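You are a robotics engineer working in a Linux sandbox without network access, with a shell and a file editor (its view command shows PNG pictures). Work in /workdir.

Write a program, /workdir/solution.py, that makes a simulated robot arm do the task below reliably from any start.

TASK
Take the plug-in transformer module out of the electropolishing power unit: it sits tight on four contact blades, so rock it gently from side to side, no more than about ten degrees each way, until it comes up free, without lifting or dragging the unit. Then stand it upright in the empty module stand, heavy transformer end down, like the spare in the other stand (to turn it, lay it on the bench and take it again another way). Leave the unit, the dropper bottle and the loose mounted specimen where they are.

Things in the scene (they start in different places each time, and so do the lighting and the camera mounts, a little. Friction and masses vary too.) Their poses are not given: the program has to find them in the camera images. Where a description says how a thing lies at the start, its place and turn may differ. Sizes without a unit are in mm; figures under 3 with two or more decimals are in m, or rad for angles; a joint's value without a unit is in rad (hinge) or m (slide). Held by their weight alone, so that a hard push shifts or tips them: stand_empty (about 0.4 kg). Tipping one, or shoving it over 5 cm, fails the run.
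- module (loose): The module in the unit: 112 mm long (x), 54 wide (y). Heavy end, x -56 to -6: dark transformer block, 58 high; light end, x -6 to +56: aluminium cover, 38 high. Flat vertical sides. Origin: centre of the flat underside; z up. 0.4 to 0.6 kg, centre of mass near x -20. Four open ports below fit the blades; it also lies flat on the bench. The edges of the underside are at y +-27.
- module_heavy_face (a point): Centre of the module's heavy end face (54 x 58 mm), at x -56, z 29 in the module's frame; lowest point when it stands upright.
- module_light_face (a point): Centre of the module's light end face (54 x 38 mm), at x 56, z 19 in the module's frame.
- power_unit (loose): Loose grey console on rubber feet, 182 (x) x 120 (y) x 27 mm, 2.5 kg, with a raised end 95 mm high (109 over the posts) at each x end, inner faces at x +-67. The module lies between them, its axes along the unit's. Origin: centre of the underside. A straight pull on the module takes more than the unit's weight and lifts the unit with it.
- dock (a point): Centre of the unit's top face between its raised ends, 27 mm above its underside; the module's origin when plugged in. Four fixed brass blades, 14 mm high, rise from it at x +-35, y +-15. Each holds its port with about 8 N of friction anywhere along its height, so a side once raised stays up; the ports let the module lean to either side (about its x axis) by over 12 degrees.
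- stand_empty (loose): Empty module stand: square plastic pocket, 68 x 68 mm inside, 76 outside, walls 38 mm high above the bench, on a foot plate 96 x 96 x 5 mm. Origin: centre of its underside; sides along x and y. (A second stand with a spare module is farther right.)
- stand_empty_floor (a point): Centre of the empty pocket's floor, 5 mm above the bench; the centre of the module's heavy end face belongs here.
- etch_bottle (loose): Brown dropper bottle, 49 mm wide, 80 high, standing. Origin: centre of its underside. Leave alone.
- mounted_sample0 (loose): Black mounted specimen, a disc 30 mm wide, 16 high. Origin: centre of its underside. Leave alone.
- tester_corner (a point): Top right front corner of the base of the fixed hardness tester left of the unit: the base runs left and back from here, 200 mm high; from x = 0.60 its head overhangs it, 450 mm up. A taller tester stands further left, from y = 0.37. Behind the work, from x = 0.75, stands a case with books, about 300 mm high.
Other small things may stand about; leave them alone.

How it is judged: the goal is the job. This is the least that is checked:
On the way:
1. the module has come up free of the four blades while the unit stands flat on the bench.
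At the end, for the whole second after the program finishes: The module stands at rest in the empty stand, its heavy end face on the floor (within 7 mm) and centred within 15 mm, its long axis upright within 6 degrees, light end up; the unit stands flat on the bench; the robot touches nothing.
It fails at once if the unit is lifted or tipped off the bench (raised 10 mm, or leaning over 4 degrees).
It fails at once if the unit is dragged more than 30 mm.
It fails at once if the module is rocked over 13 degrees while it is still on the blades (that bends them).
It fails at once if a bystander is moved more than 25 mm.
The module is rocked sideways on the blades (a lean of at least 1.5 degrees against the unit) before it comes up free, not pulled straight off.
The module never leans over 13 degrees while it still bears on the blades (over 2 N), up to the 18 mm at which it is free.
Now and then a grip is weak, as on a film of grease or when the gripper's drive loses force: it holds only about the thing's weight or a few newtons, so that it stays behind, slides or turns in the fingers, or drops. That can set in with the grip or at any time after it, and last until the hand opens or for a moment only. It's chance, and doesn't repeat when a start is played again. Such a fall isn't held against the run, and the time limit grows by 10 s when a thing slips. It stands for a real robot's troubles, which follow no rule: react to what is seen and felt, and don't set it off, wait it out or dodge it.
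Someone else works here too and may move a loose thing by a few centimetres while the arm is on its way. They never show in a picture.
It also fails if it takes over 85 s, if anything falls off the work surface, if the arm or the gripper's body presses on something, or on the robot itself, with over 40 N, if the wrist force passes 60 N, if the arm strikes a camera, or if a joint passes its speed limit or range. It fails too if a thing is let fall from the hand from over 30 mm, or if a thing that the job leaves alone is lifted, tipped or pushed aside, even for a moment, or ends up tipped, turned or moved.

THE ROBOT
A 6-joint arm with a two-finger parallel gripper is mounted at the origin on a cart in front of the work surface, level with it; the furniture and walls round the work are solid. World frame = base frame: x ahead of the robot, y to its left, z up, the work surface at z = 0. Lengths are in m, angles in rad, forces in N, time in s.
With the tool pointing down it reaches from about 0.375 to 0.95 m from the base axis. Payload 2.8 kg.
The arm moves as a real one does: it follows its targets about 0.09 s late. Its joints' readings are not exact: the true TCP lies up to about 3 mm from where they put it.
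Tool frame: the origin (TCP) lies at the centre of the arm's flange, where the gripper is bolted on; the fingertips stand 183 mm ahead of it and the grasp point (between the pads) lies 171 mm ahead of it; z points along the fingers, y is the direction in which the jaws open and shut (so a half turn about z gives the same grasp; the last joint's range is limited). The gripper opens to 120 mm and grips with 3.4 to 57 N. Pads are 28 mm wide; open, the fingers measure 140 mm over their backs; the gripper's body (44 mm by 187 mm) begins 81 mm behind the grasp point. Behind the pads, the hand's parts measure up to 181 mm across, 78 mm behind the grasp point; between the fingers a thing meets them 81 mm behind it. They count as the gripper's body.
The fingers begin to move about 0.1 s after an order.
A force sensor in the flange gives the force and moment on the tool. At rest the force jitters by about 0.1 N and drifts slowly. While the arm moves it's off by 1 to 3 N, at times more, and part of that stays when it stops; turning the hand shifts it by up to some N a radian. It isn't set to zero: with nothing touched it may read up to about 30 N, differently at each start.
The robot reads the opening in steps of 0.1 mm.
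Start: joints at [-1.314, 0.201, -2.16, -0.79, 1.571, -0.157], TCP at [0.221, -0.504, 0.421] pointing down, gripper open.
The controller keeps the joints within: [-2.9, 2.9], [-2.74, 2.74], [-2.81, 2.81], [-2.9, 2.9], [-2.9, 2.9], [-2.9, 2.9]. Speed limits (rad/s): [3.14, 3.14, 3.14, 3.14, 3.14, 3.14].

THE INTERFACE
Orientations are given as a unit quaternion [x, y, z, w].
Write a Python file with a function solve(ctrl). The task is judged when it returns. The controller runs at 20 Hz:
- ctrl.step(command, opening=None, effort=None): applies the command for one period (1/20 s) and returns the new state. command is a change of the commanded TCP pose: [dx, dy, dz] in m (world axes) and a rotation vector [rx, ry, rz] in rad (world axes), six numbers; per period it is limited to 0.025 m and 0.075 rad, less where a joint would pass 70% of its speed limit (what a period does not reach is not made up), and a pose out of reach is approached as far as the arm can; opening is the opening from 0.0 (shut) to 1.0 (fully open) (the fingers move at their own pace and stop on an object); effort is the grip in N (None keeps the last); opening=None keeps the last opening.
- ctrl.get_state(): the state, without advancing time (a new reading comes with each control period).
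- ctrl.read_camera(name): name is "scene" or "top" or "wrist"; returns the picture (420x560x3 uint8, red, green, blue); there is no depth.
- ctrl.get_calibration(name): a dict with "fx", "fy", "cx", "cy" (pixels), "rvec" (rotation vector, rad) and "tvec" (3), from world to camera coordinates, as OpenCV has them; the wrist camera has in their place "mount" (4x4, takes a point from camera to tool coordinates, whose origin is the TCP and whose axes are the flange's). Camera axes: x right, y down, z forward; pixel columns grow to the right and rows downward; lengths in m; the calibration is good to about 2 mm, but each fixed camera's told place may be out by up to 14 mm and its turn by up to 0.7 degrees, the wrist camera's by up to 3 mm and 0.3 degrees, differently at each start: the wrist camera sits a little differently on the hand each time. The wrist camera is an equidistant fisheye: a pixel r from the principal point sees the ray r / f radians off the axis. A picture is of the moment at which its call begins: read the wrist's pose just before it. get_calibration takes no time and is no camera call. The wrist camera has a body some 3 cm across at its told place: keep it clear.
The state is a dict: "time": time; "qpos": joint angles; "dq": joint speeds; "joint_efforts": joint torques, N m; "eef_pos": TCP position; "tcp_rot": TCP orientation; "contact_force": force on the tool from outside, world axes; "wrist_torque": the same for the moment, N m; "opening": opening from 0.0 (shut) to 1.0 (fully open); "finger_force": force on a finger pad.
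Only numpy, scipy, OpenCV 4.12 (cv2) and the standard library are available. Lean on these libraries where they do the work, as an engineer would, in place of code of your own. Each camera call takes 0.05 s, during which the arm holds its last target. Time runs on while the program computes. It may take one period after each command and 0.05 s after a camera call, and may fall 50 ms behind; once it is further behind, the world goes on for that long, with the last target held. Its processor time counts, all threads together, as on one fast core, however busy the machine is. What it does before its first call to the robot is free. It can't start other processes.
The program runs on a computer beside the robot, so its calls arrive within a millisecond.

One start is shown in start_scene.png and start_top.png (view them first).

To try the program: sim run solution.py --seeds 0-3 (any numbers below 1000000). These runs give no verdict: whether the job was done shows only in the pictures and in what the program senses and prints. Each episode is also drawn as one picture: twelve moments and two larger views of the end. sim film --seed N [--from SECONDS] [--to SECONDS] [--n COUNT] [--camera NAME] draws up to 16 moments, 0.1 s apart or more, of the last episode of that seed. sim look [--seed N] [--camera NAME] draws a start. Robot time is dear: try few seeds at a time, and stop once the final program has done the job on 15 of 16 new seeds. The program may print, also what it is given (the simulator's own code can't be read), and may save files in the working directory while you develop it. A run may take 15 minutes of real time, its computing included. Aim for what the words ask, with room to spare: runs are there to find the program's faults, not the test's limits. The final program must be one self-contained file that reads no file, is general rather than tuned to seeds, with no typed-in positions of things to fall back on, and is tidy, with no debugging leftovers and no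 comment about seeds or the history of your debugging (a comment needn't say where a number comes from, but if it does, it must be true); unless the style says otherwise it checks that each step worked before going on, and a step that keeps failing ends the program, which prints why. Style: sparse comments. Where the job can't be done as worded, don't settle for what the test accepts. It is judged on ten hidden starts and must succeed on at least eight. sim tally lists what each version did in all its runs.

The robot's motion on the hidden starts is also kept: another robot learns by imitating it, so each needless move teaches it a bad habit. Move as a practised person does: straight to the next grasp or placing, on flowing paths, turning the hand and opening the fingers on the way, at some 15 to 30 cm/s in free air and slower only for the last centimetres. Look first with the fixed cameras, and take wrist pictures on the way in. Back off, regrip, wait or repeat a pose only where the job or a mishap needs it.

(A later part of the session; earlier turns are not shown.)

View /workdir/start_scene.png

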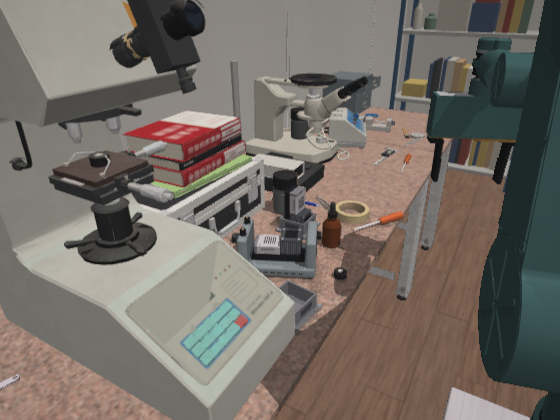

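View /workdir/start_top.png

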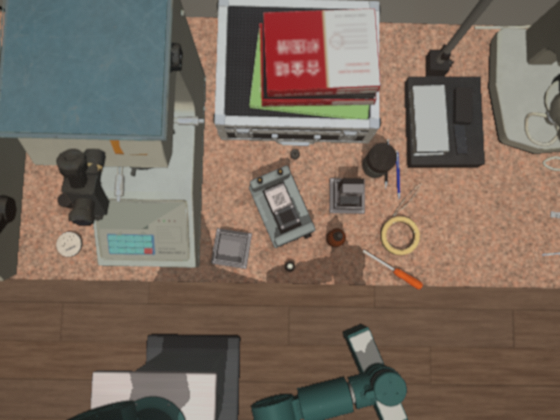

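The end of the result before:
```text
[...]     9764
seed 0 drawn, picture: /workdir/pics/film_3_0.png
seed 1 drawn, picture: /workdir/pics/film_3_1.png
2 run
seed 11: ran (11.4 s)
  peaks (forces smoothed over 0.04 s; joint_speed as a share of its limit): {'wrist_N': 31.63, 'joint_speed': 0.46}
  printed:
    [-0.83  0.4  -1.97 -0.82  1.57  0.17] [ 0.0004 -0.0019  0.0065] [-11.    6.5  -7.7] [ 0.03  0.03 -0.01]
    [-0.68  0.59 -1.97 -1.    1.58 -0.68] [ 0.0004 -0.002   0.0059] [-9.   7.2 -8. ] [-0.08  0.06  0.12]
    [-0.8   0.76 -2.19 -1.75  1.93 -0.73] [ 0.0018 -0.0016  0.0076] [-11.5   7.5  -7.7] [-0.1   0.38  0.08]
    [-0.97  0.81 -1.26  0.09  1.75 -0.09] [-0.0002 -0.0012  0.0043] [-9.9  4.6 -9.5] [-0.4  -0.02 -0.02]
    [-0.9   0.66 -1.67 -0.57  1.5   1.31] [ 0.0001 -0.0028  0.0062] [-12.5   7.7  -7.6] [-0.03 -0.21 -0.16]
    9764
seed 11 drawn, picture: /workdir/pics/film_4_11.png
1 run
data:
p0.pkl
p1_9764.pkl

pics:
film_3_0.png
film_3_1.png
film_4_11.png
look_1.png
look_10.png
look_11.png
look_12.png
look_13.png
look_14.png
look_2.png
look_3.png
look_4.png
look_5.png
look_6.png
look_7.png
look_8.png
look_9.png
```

```bash
cd /workdir; cat > dev/v.py <<'E'
import pickle,cv2,numpy as np
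np.set_printoptions(precision=4,suppress=True,linewidth=200)
D=pickle.load(open('data/p1_9764.pkl','rb'))
print(D['s'])
for st,p,q in D['log'][:60]: print(round(st['time'],2),st['eef_pos']-p,st['contact_force'])
for st,p,q in D['log']:
    if np.linalg.norm(st['contact_force']-D['log'][30][0]['contact_force'])>8: print(st['time'],st['contact_force'],p)
ims=[w[1][...,::-1] for w in D['w']]+[D['im']['wrist'][...,::-1]]
cv2.imwrite('m.png',np.vstack([np.hstack(ims[:3]),np.hstack(ims[3:])]))
E
python3 dev/v.py
```

View /workdir/m.png

View /workdir/pics/film_4_11.png

View /workdir/pics/film_3_0.png

```text
{'time': 0.15, 'qpos': array([-1.3144,  0.2056, -2.1669, -0.7857,  1.5708, -0.1574]), 'dq': array([ 0.    ,  0.0103, -0.0187,  0.0149,  0.0012,  0.0019]), 'joint_efforts': array([ -0.0777, -23.3067,  15.1505,  -3.7973,   0.0156,   0.0012]), 'eef_pos': array([ 0.2207, -0.5017,  0.4147]), 'tcp_rot': array([ 0.8373, -0.5467, -0.0059, -0.0054]), 'contact_force': array([-10.617 ,   6.6097,  -7.7532]), 'wrist_torque': array([ 0.0178,  0.0306, -0.0261]), 'finger_force': 0.0, 'opening': 0.9997335109926715}
0.2 [-0.0008 -0.0002 -0.0002] [-10.5306   6.6831  -7.7605]
0.25 [-0.0029 -0.0013  0.0006] [-10.3236   6.1147  -7.2535]
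0.3 [-0.0062 -0.0025  0.0007] [-11.4262   5.6042  -7.0196]
0.35 [-0.0089 -0.0033  0.0008] [-10.9391   6.137   -8.2148]
0.4 [-0.0109 -0.0041  0.0019] [-10.9896   5.8396  -6.9847]
0.45 [-0.0127 -0.0048  0.0033] [-11.5802   5.6503  -8.4583]
0.5 [-0.014  -0.0056  0.0053] [-11.7603   6.419   -9.2485]
0.55 [-0.0151 -0.0066  0.0073] [-11.5775   6.1212  -7.3303]
0.6 [-0.0162 -0.0073  0.0079] [-11.2776   6.9357  -7.4539]
0.65 [-0.0173 -0.0077  0.0078] [-11.0382   7.9518  -8.2235]
0.7 [-0.0184 -0.008   0.0078] [-10.8645   5.0222  -8.8359]
0.75 [-0.0193 -0.0084  0.0078] [-11.3165   6.3461  -8.4338]
0.8 [-0.02   -0.0087  0.0079] [-10.8775   5.6699  -7.7219]
0.85 [-0.0206 -0.0089  0.008 ] [-10.3023   5.6827  -6.4026]
0.9 [-0.021  -0.0091  0.008 ] [-10.1159   5.7682  -8.1189]
0.95 [-0.0213 -0.0092  0.008 ] [-10.8443   5.6582  -7.8576]
1.0 [-0.0213 -0.0092  0.008 ] [-11.6585   6.2655  -6.7916]
1.05 [-0.0212 -0.0092  0.0079] [-11.7058   6.8592  -7.5305]
1.1 [-0.021  -0.009   0.0079] [-12.5755   7.8149  -7.5329]
1.15 [-0.0205 -0.0089  0.0078] [-11.0208   5.9959  -8.3755]
1.2 [-0.0199 -0.0086  0.0077] [-10.0218   7.2423  -7.8111]
1.25 [-0.0192 -0.0083  0.0075] [-11.2131   7.8588  -7.6831]
1.3 [-0.0182 -0.0079  0.0075] [-11.0963   7.3092  -7.0873]
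1.35 [-0.0171 -0.0075  0.0074] [-11.0978   6.1759  -8.7735]
1.4 [-0.0157 -0.007   0.0074] [-9.9022  5.5505 -8.2683]
1.45 [-0.0143 -0.0065  0.0075] [-10.6015   5.3385  -8.2045]
1.5 [-0.0126 -0.0059  0.0075] [-9.3084  6.5582 -7.5427]
1.55 [-0.0107 -0.0054  0.0077] [-10.8423   7.009   -7.5596]
1.6 [-0.0087 -0.0049  0.0078] [-11.6737   6.5663  -7.0295]
1.65 [-0.0065 -0.0043  0.0079] [-10.6807   7.139   -7.3424]
1.7 [-0.0042 -0.0035  0.0076] [-11.2676   6.3524  -8.221 ]
1.75 [-0.0019 -0.0025  0.007 ] [-10.22     7.2223  -7.6343]
1.8 [-0.0001 -0.0019  0.0066] [-10.607    6.5213  -7.6716]
1.85 [ 0.0004 -0.0017  0.0066] [-11.0387   7.011   -7.6176]
1.9 [ 0.0004 -0.0019  0.0066] [-11.4069   6.8996  -7.7532]
1.95 [ 0.0004 -0.0019  0.0066] [-11.0722   6.8686  -7.4561]
2.0 [ 0.0004 -0.0018  0.0065] [-11.0516   6.6988  -7.611 ]
2.05 [ 0.0004 -0.0019  0.0065] [-10.973    6.5366  -7.6837]
2.15 [ 0.0002 -0.0021  0.0068] [-10.7597   6.7901  -7.4377]
2.2 [-0.0006 -0.0029  0.0077] [-10.8855   6.8045  -7.5884]
2.25 [-0.0016 -0.004   0.009 ] [-11.3743   6.0349  -6.6805]
2.3 [-0.0023 -0.0049  0.0097] [-11.2274   4.8059  -6.1675]
2.35 [-0.003  -0.0055  0.0097] [-10.0934   6.3448  -8.0444]
2.4 [-0.0035 -0.0063  0.0104] [-10.414    5.9057  -7.7413]
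2.45 [-0.0038 -0.0072  0.0119] [-10.509    5.9404  -5.7554]
2.5 [-0.004  -0.008   0.0131] [-10.8116   6.1715  -6.5422]
2.55 [-0.0042 -0.0087  0.0139] [-10.6842   5.6186  -6.5955]
2.6 [-0.0043 -0.0094  0.0148] [-11.3718   6.6876  -6.7576]
2.65 [-0.0043 -0.01    0.0157] [-9.4839  6.2989 -7.2373]
2.7 [-0.0044 -0.0104  0.0162] [-9.9273  6.4224 -6.9258]
2.75 [-0.0045 -0.0106  0.0164] [-10.4354   6.8427  -7.1764]
2.8 [-0.0047 -0.0107  0.0162] [-7.9467  4.8005 -6.6859]
2.85 [-0.0047 -0.0106  0.0161] [-9.903   6.3557 -6.7015]
2.9 [-0.0046 -0.0106  0.016 ] [-9.7508  6.9882 -6.5081]
2.95 [-0.0046 -0.0104  0.0157] [-9.9466  6.7853 -6.3537]
3.0 [-0.0045 -0.0101  0.0151] [-9.1909  7.3725 -7.5268]
3.05 [-0.0045 -0.0096  0.0144] [-9.2685  6.61   -7.1816]
3.1 [-0.0044 -0.0091  0.0135] [-9.2656  5.9777 -6.7345]
3.15 [-0.0043 -0.0084  0.0125] [-9.4987  7.5293 -7.1037]
3.2 [-0.0042 -0.0076  0.0113] [-9.7839  6.3542 -7.2626]
6.35 [-7.1819 17.9555  0.3188] [ 0.4868 -0.444   0.2846]
6.4 [-4.0849 28.2798  6.548 ] [ 0.4883 -0.4532  0.2842]
6.45 [-0.491  33.6268  8.8642] [ 0.4898 -0.4624  0.2838]
6.5 [ 4.7838 28.5517  1.4955] [ 0.4913 -0.4716  0.2833]
6.55 [-0.1144 19.2699 -6.5736] [ 0.4928 -0.4807  0.2829]
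6.6 [-5.3667 15.1235 -9.0176] [ 0.4943 -0.4897  0.2825]
6.7 [ -3.7871  12.6601 -14.7855] [ 0.4971 -0.507   0.2816]
6.75 [ -2.3639  14.9852 -13.2152] [ 0.4985 -0.5152  0.2812]
6.8 [ -3.2988  14.5665 -16.3813] [ 0.4998 -0.5232  0.2809]
6.85 [ -5.1379  14.0056 -13.997 ] [ 0.5011 -0.5307  0.2805]
6.9 [ -3.5666  12.6603 -13.4302] [ 0.5022 -0.5379  0.2802]
6.95 [ -3.1905  13.4709 -14.2552] [ 0.5033 -0.5446  0.2798]
7.0 [ -3.615   14.0067 -14.292 ] [ 0.5044 -0.5508  0.2795]
7.05 [-4.7231 11.9949 -9.3925] [ 0.5053 -0.5564  0.2793]
```

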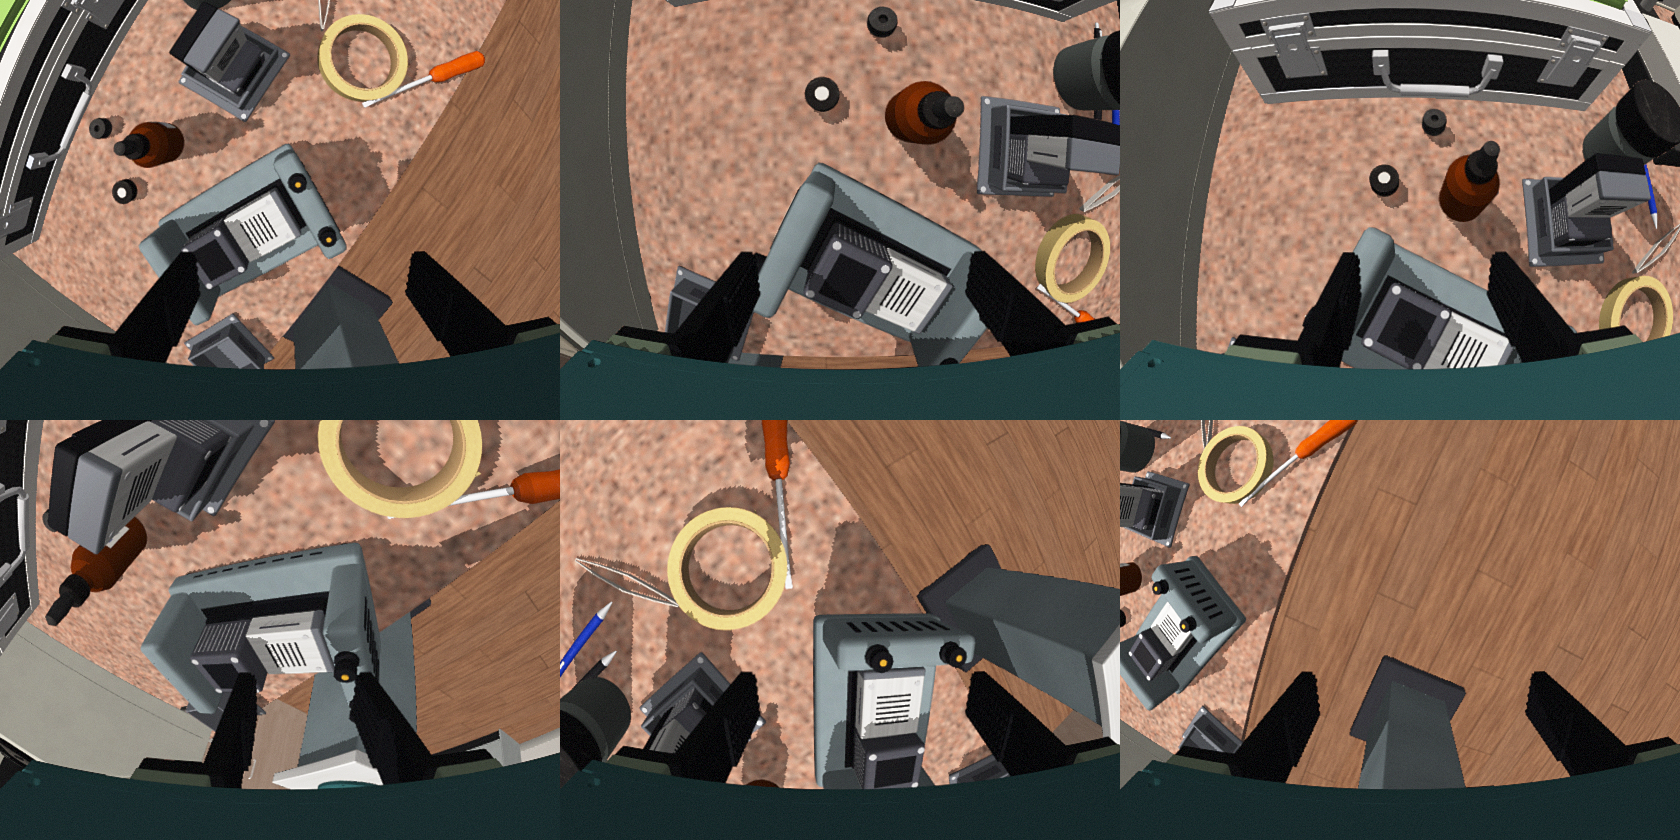

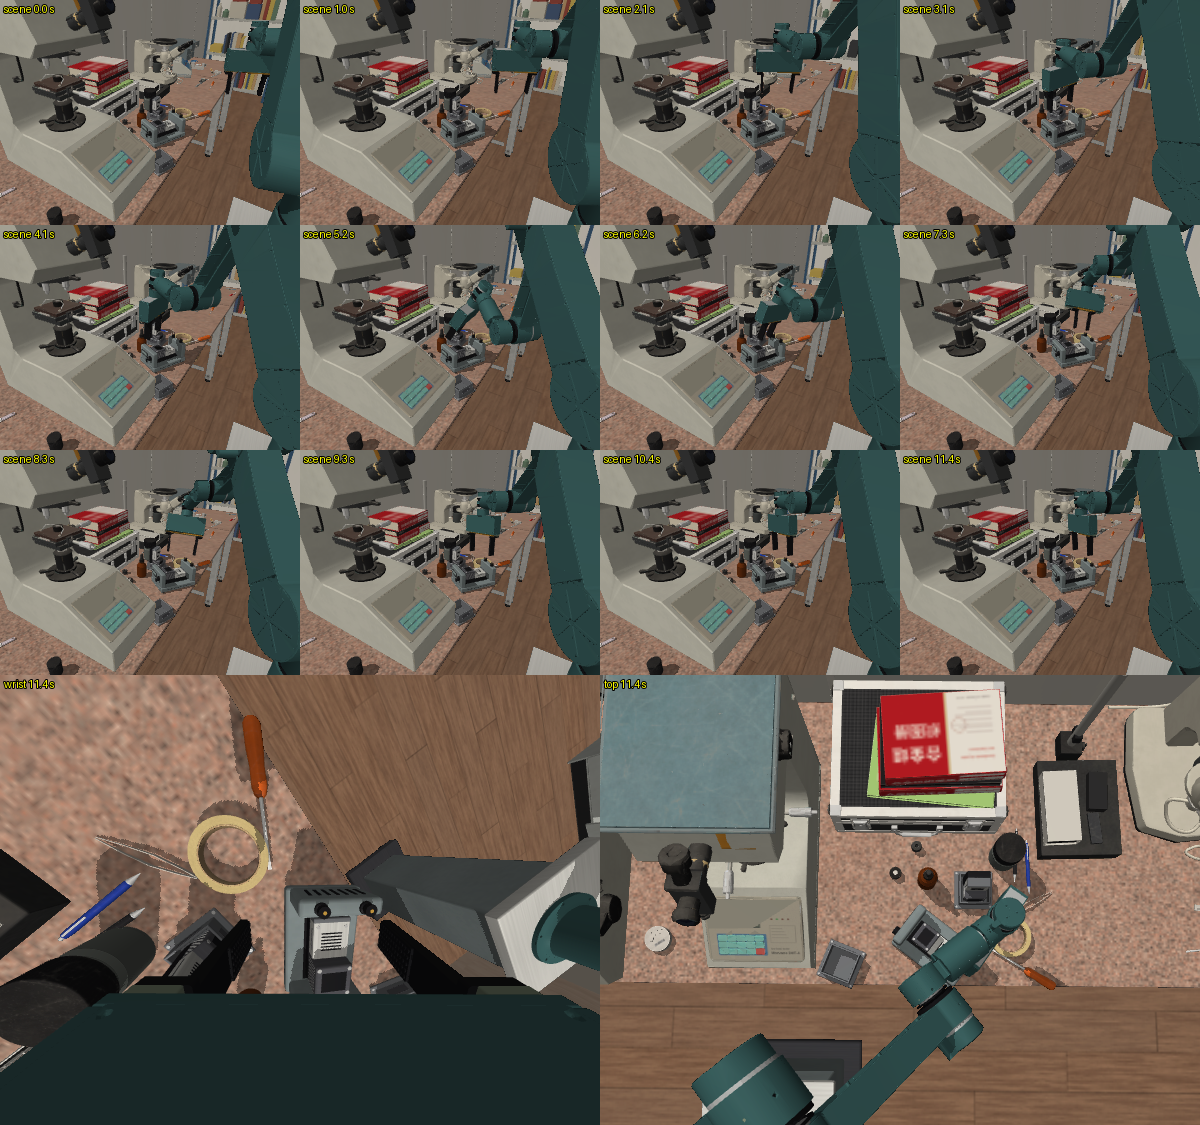

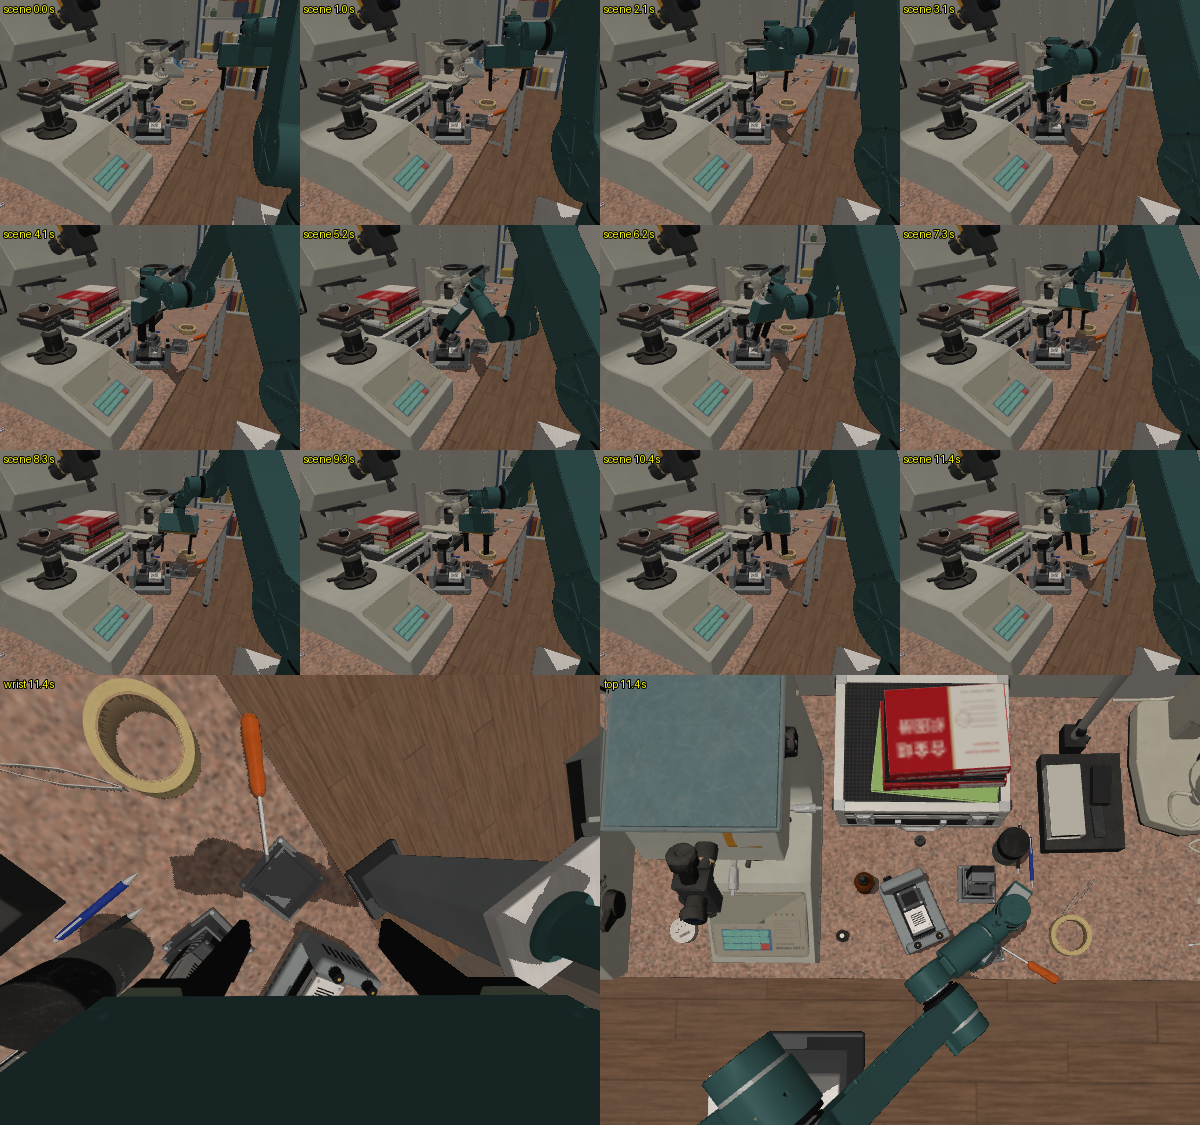

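```bash
cd /workdir; cat > dev/kin.py <<'E'
import pickle,numpy as np
from scipy.spatial.transform import Rotation as R
from scipy.optimize import least_squares
np.set_printoptions(precision=4,suppress=True,linewidth=200)
D=pickle.load(open('data/p1_9764.pkl','rb'))
Q=np.array([l[0]['qpos'] for l in D['log']]);P=np.array([l[0]['eef_pos'] for l in D['log']]);RR=R.from_quat([l[0]['tcp_rot'] for l in D['log']])
for s5 in(1,-1):
 for s6 in(1,-1):
  for ax in (1,-1):
   A=R.from_euler('z',Q[:,0])*R.from_euler('y',Q[:,1]-Q[:,2]+Q[:,3])*R.from_euler('z',s5*Q[:,4])*R.from_euler('y',s6*Q[:,5])
   E=(A.inv()*RR); print(s5,s6,(E*E[0].inv()).magnitude().max(),E[0].as_matrix().round(3).tolist())
   break
r1=R.from_euler('z',Q[:,0]);r2=r1*R.from_euler('y',Q[:,1]);r3=r1*R.from_euler('y',Q[:,1]-Q[:,2]);r4=r1*R.from_euler('y',Q[:,1]-Q[:,2]+Q[:,3])
z=[0,0,1]
M=np.stack([np.tile(z,(len(Q),1)),r1.apply([0,1,0]),r2.apply(z),r3.apply(z),r4.apply(z),RR.apply(z)],-1).reshape(-1,6)
x=np.linalg.lstsq(M,P.ravel(),rcond=None)[0];print(x,np.abs(M@x-P.ravel()).max())
E
python3 dev/kin.py; python3 -c "
import pickle,cv2,numpy as np
D=pickle.load(open('data/p1_9764.pkl','rb'))
w=[x[1][...,::-1] for x in D['w']]
f=lambda i,x,y:cv2.resize(w[i][y:y+260,x:x+280],None,fx=3,fy=3,interpolation=cv2.INTER_CUBIC)
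cv2.imwrite('m.png',np.vstack([np.hstack([f(0,120,120),f(1,170,140)]),np.hstack([f(3,130,80),f(4,200,140)])]))"
```

View /workdir/m.png

```text
1 1 2.934986022466303 [[0.31, -0.951, -0.0], [-0.0, 0.0, -1.0], [0.951, 0.31, -0.0]]
1 -1 1.1905815549843721e-15 [[0.0, -1.0, 0.0], [-0.0, -0.0, -1.0], [1.0, 0.0, -0.0]]
-1 1 0.7214617002034066 [[0.0, 1.0, 0.0], [0.0, -0.0, 1.0], [1.0, 0.0, -0.0]]
-1 -1 2.935450808737582 [[-0.31, 0.951, 0.0], [0.0, -0.0, 1.0], [0.951, 0.31, 0.0]]
[0.3299 0.0862 0.4193 0.369  0.1999 0.0574] 8.881784197001252e-16
```

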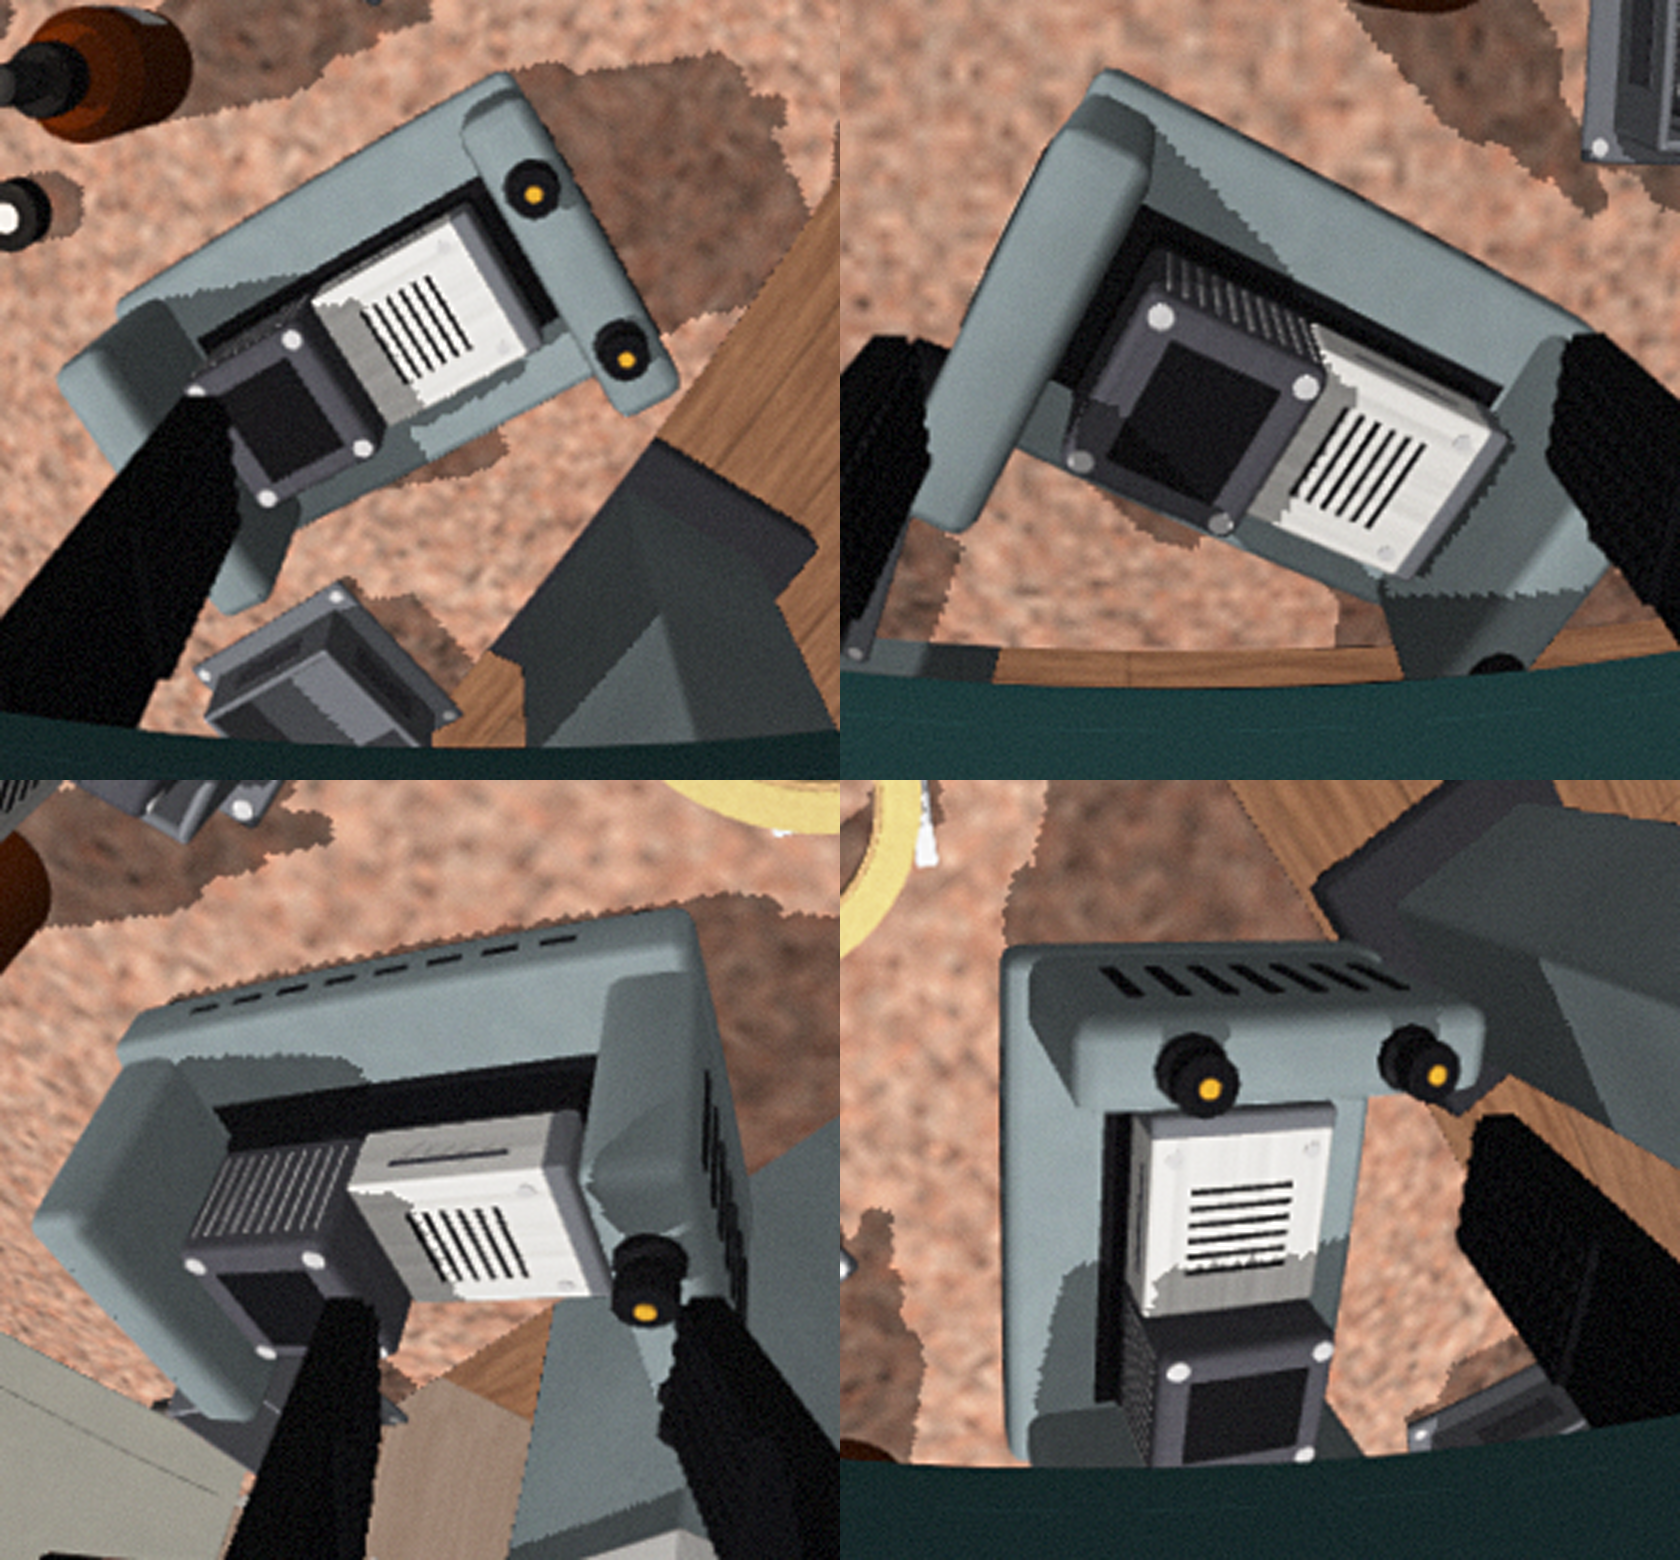

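```bash
cd /workdir; mkdir -p data/top; for s in $(seq 0 47); do f=$(sim look --seed $s --camera top | sed 's/picture: //'); mv $f data/top/$s.png; done; rm -f pics/look*; python3 -c "
import cv2,numpy as np
ims=[cv2.imread(f'data/top/{i}.png') for i in range(12,48)]
c=[i[110:310,170:450] for i in ims]
cv2.imwrite('m.png',np.vstack([np.hstack(c[i:i+6]) for i in range(0,36,6)]))"
cat > dev/rect.py <<'E'
import pickle,cv2,numpy as np
from scipy.spatial.transform import Rotation as R
from scipy.optimize import least_squares
np.set_printoptions(precision=4,suppress=True,linewidth=200)
D=pickle.load(open('data/p1_9764.pkl','rb'));c=D['cal']['wrist'];print(c)
def proj(i,P):
    s=D['w'][i][0];T=np.eye(4);T[:3,:3]=R.from_quat(s['tcp_rot']).as_matrix();T[:3,3]=s['eef_pos'];T=T@c['mount']
    q=(P-T[:3,3])@T[:3,:3];r=np.hypot(q[...,0],q[...,1]);k=np.arctan2(r,q[...,2])/r*c['fx']
    return np.stack([q[...,0]*k+c['cx'],q[...,1]*k+c['cy']],-1)
px=(np.array([[1160,318],[1305,386],[1220,523],[1080,461]])-[840,0]+.5)/3-.5+[170,140]
def pts(x):
    L=np.array([[-.031-x[3],x[4],.085],[-.031+x[3],x[4],.085],[-.031+x[3],-x[4],.085],[-.031-x[3],-x[4],.085]])
    return R.from_euler('z',x[2]).apply(L)+[x[0],x[1],0]
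r=least_squares(lambda x:(proj(1,pts(x))-px).ravel(),[.52,-.35,-2,.02,.02]);print(r.x,r.fun)
x=r.x;out=[]
for i in(0,1,2):
  row=[]
  for z in(.085,.065):
    X,Y=np.meshgrid(np.arange(-.07,.07,.0002),np.arange(.04,-.04,-.0002))
    P=R.from_euler('z',x[2]).apply(np.stack([X,Y,X*0+z],-1).reshape(-1,3)).reshape(*X.shape,3)+[x[0],x[1],0]
    uv=proj(i,P).astype('f');o=cv2.remap(D['w'][i][1][...,::-1],uv[...,0],uv[...,1],cv2.INTER_CUBIC)
    for k in range(0,700,50):
        for j in range(0,400,50):cv2.circle(o,(k,j),1,(0,255,0),-1)
    row.append(o)
  out.append(np.hstack(row))
cv2.imwrite('m2.png',np.vstack(out))
E
python3 dev/rect.py
```

View /workdir/m.png

View /workdir/m2.png

```text
{'fx': 325.19226210127806, 'fy': 325.19226210127806, 'cx': 279.6332288647142, 'cy': 218.57637583998908, 'mount': array([[ 0.0003, -0.962 , -0.273 ,  0.0768],
       [ 1.    ,  0.0002,  0.0004, -0.0139],
       [-0.0003, -0.273 ,  0.962 ,  0.02  ],
       [ 0.    ,  0.    ,  0.    ,  1.    ]])}
[ 0.5087 -0.3514 -2.0479  0.0195  0.0214] [-0.1029 -0.2944 -0.0581  0.2165 -0.0362 -0.0227  0.2061  0.1131]
```

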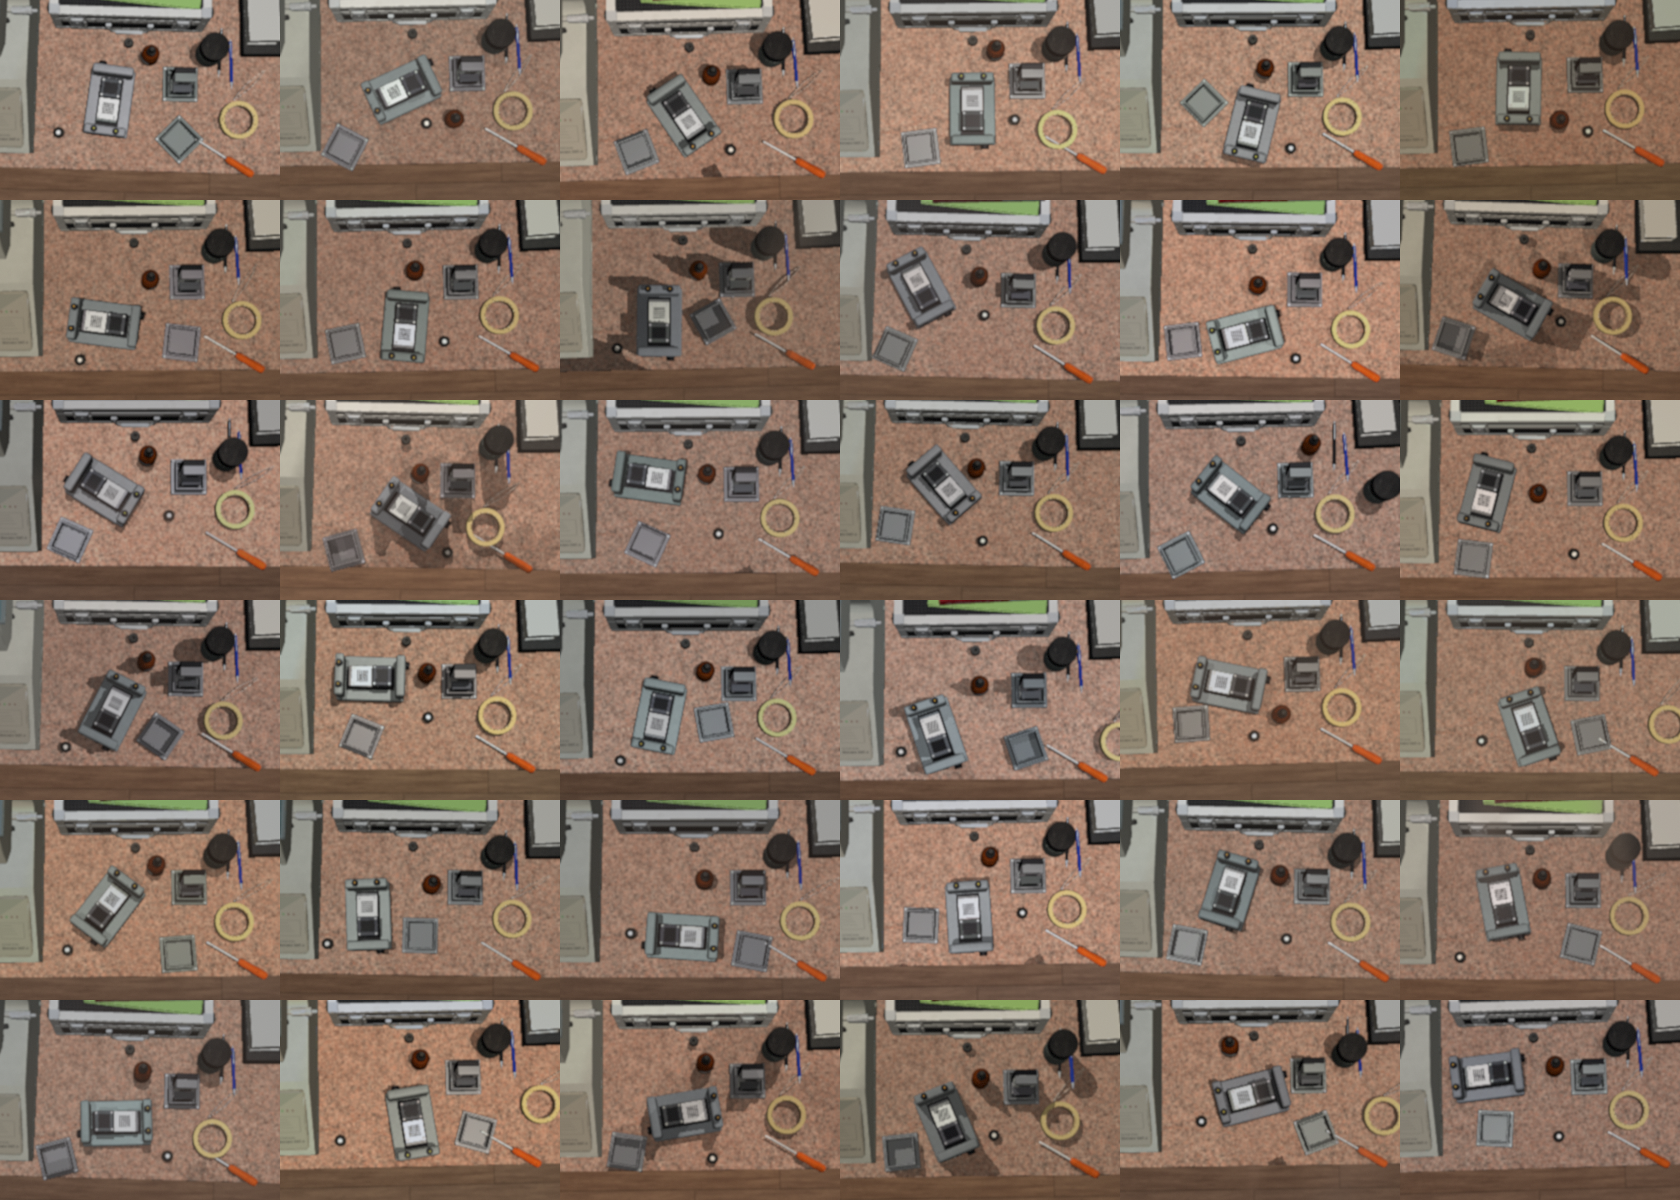

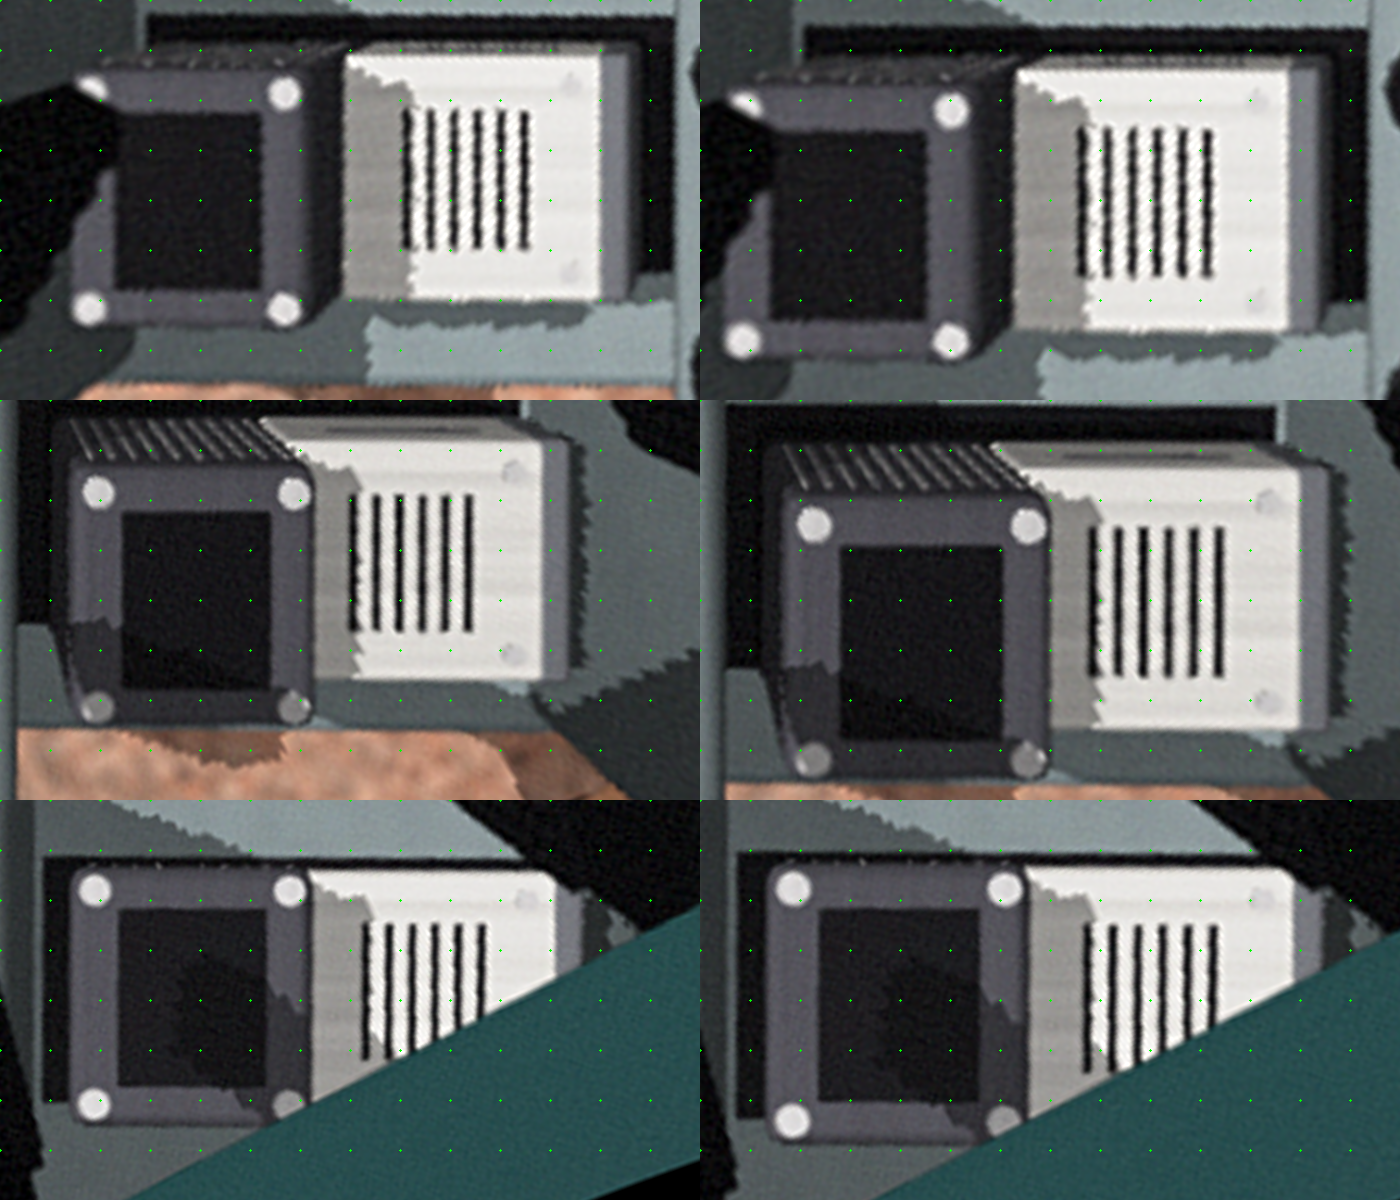

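```bash
cd /workdir; cat > dev/col.py <<'E'
import pickle,cv2,numpy as np
D=pickle.load(open('data/p1_9764.pkl','rb'));print(D['cal']['top'])
ims=[cv2.imread(f'data/top/{i}.png')[...,::-1] for i in(8,11,20,28,25)]+[D['w'][0][1],D['w'][4][1],D['im']['wrist']]
out=[]
for k,im in enumerate(ims):
    f=cv2.GaussianBlur(im.astype('f'),(0,0),1.)+4
    a=np.log(f[...,0]/f[...,2]);b=np.log(f[...,1]**2/f[...,0]/f[...,2])
    g=lambda v,lo,hi:cv2.applyColorMap(np.uint8(np.clip((v-lo)/(hi-lo),0,1)*255),cv2.COLORMAP_TURBO)
    o=np.hstack([im[...,::-1],g(a,-.2,1.),g(b,-.4,.4)])
    out.append(o[120:300] if k<5 else o[:300])
cv2.imwrite('m.png',np.vstack(out))
E
python3 dev/col.py
```

View /workdir/m.png

```text
{'fx': 539.7643802553827, 'fy': 539.7643802553827, 'cx': 286.7123720375554, 'cy': 209.84392001503377, 'rvec': array([ 2.17178946, -2.14632153,  0.13031127]), 'tvec': array([-0.32264486,  0.57308628,  1.37806594])}
```

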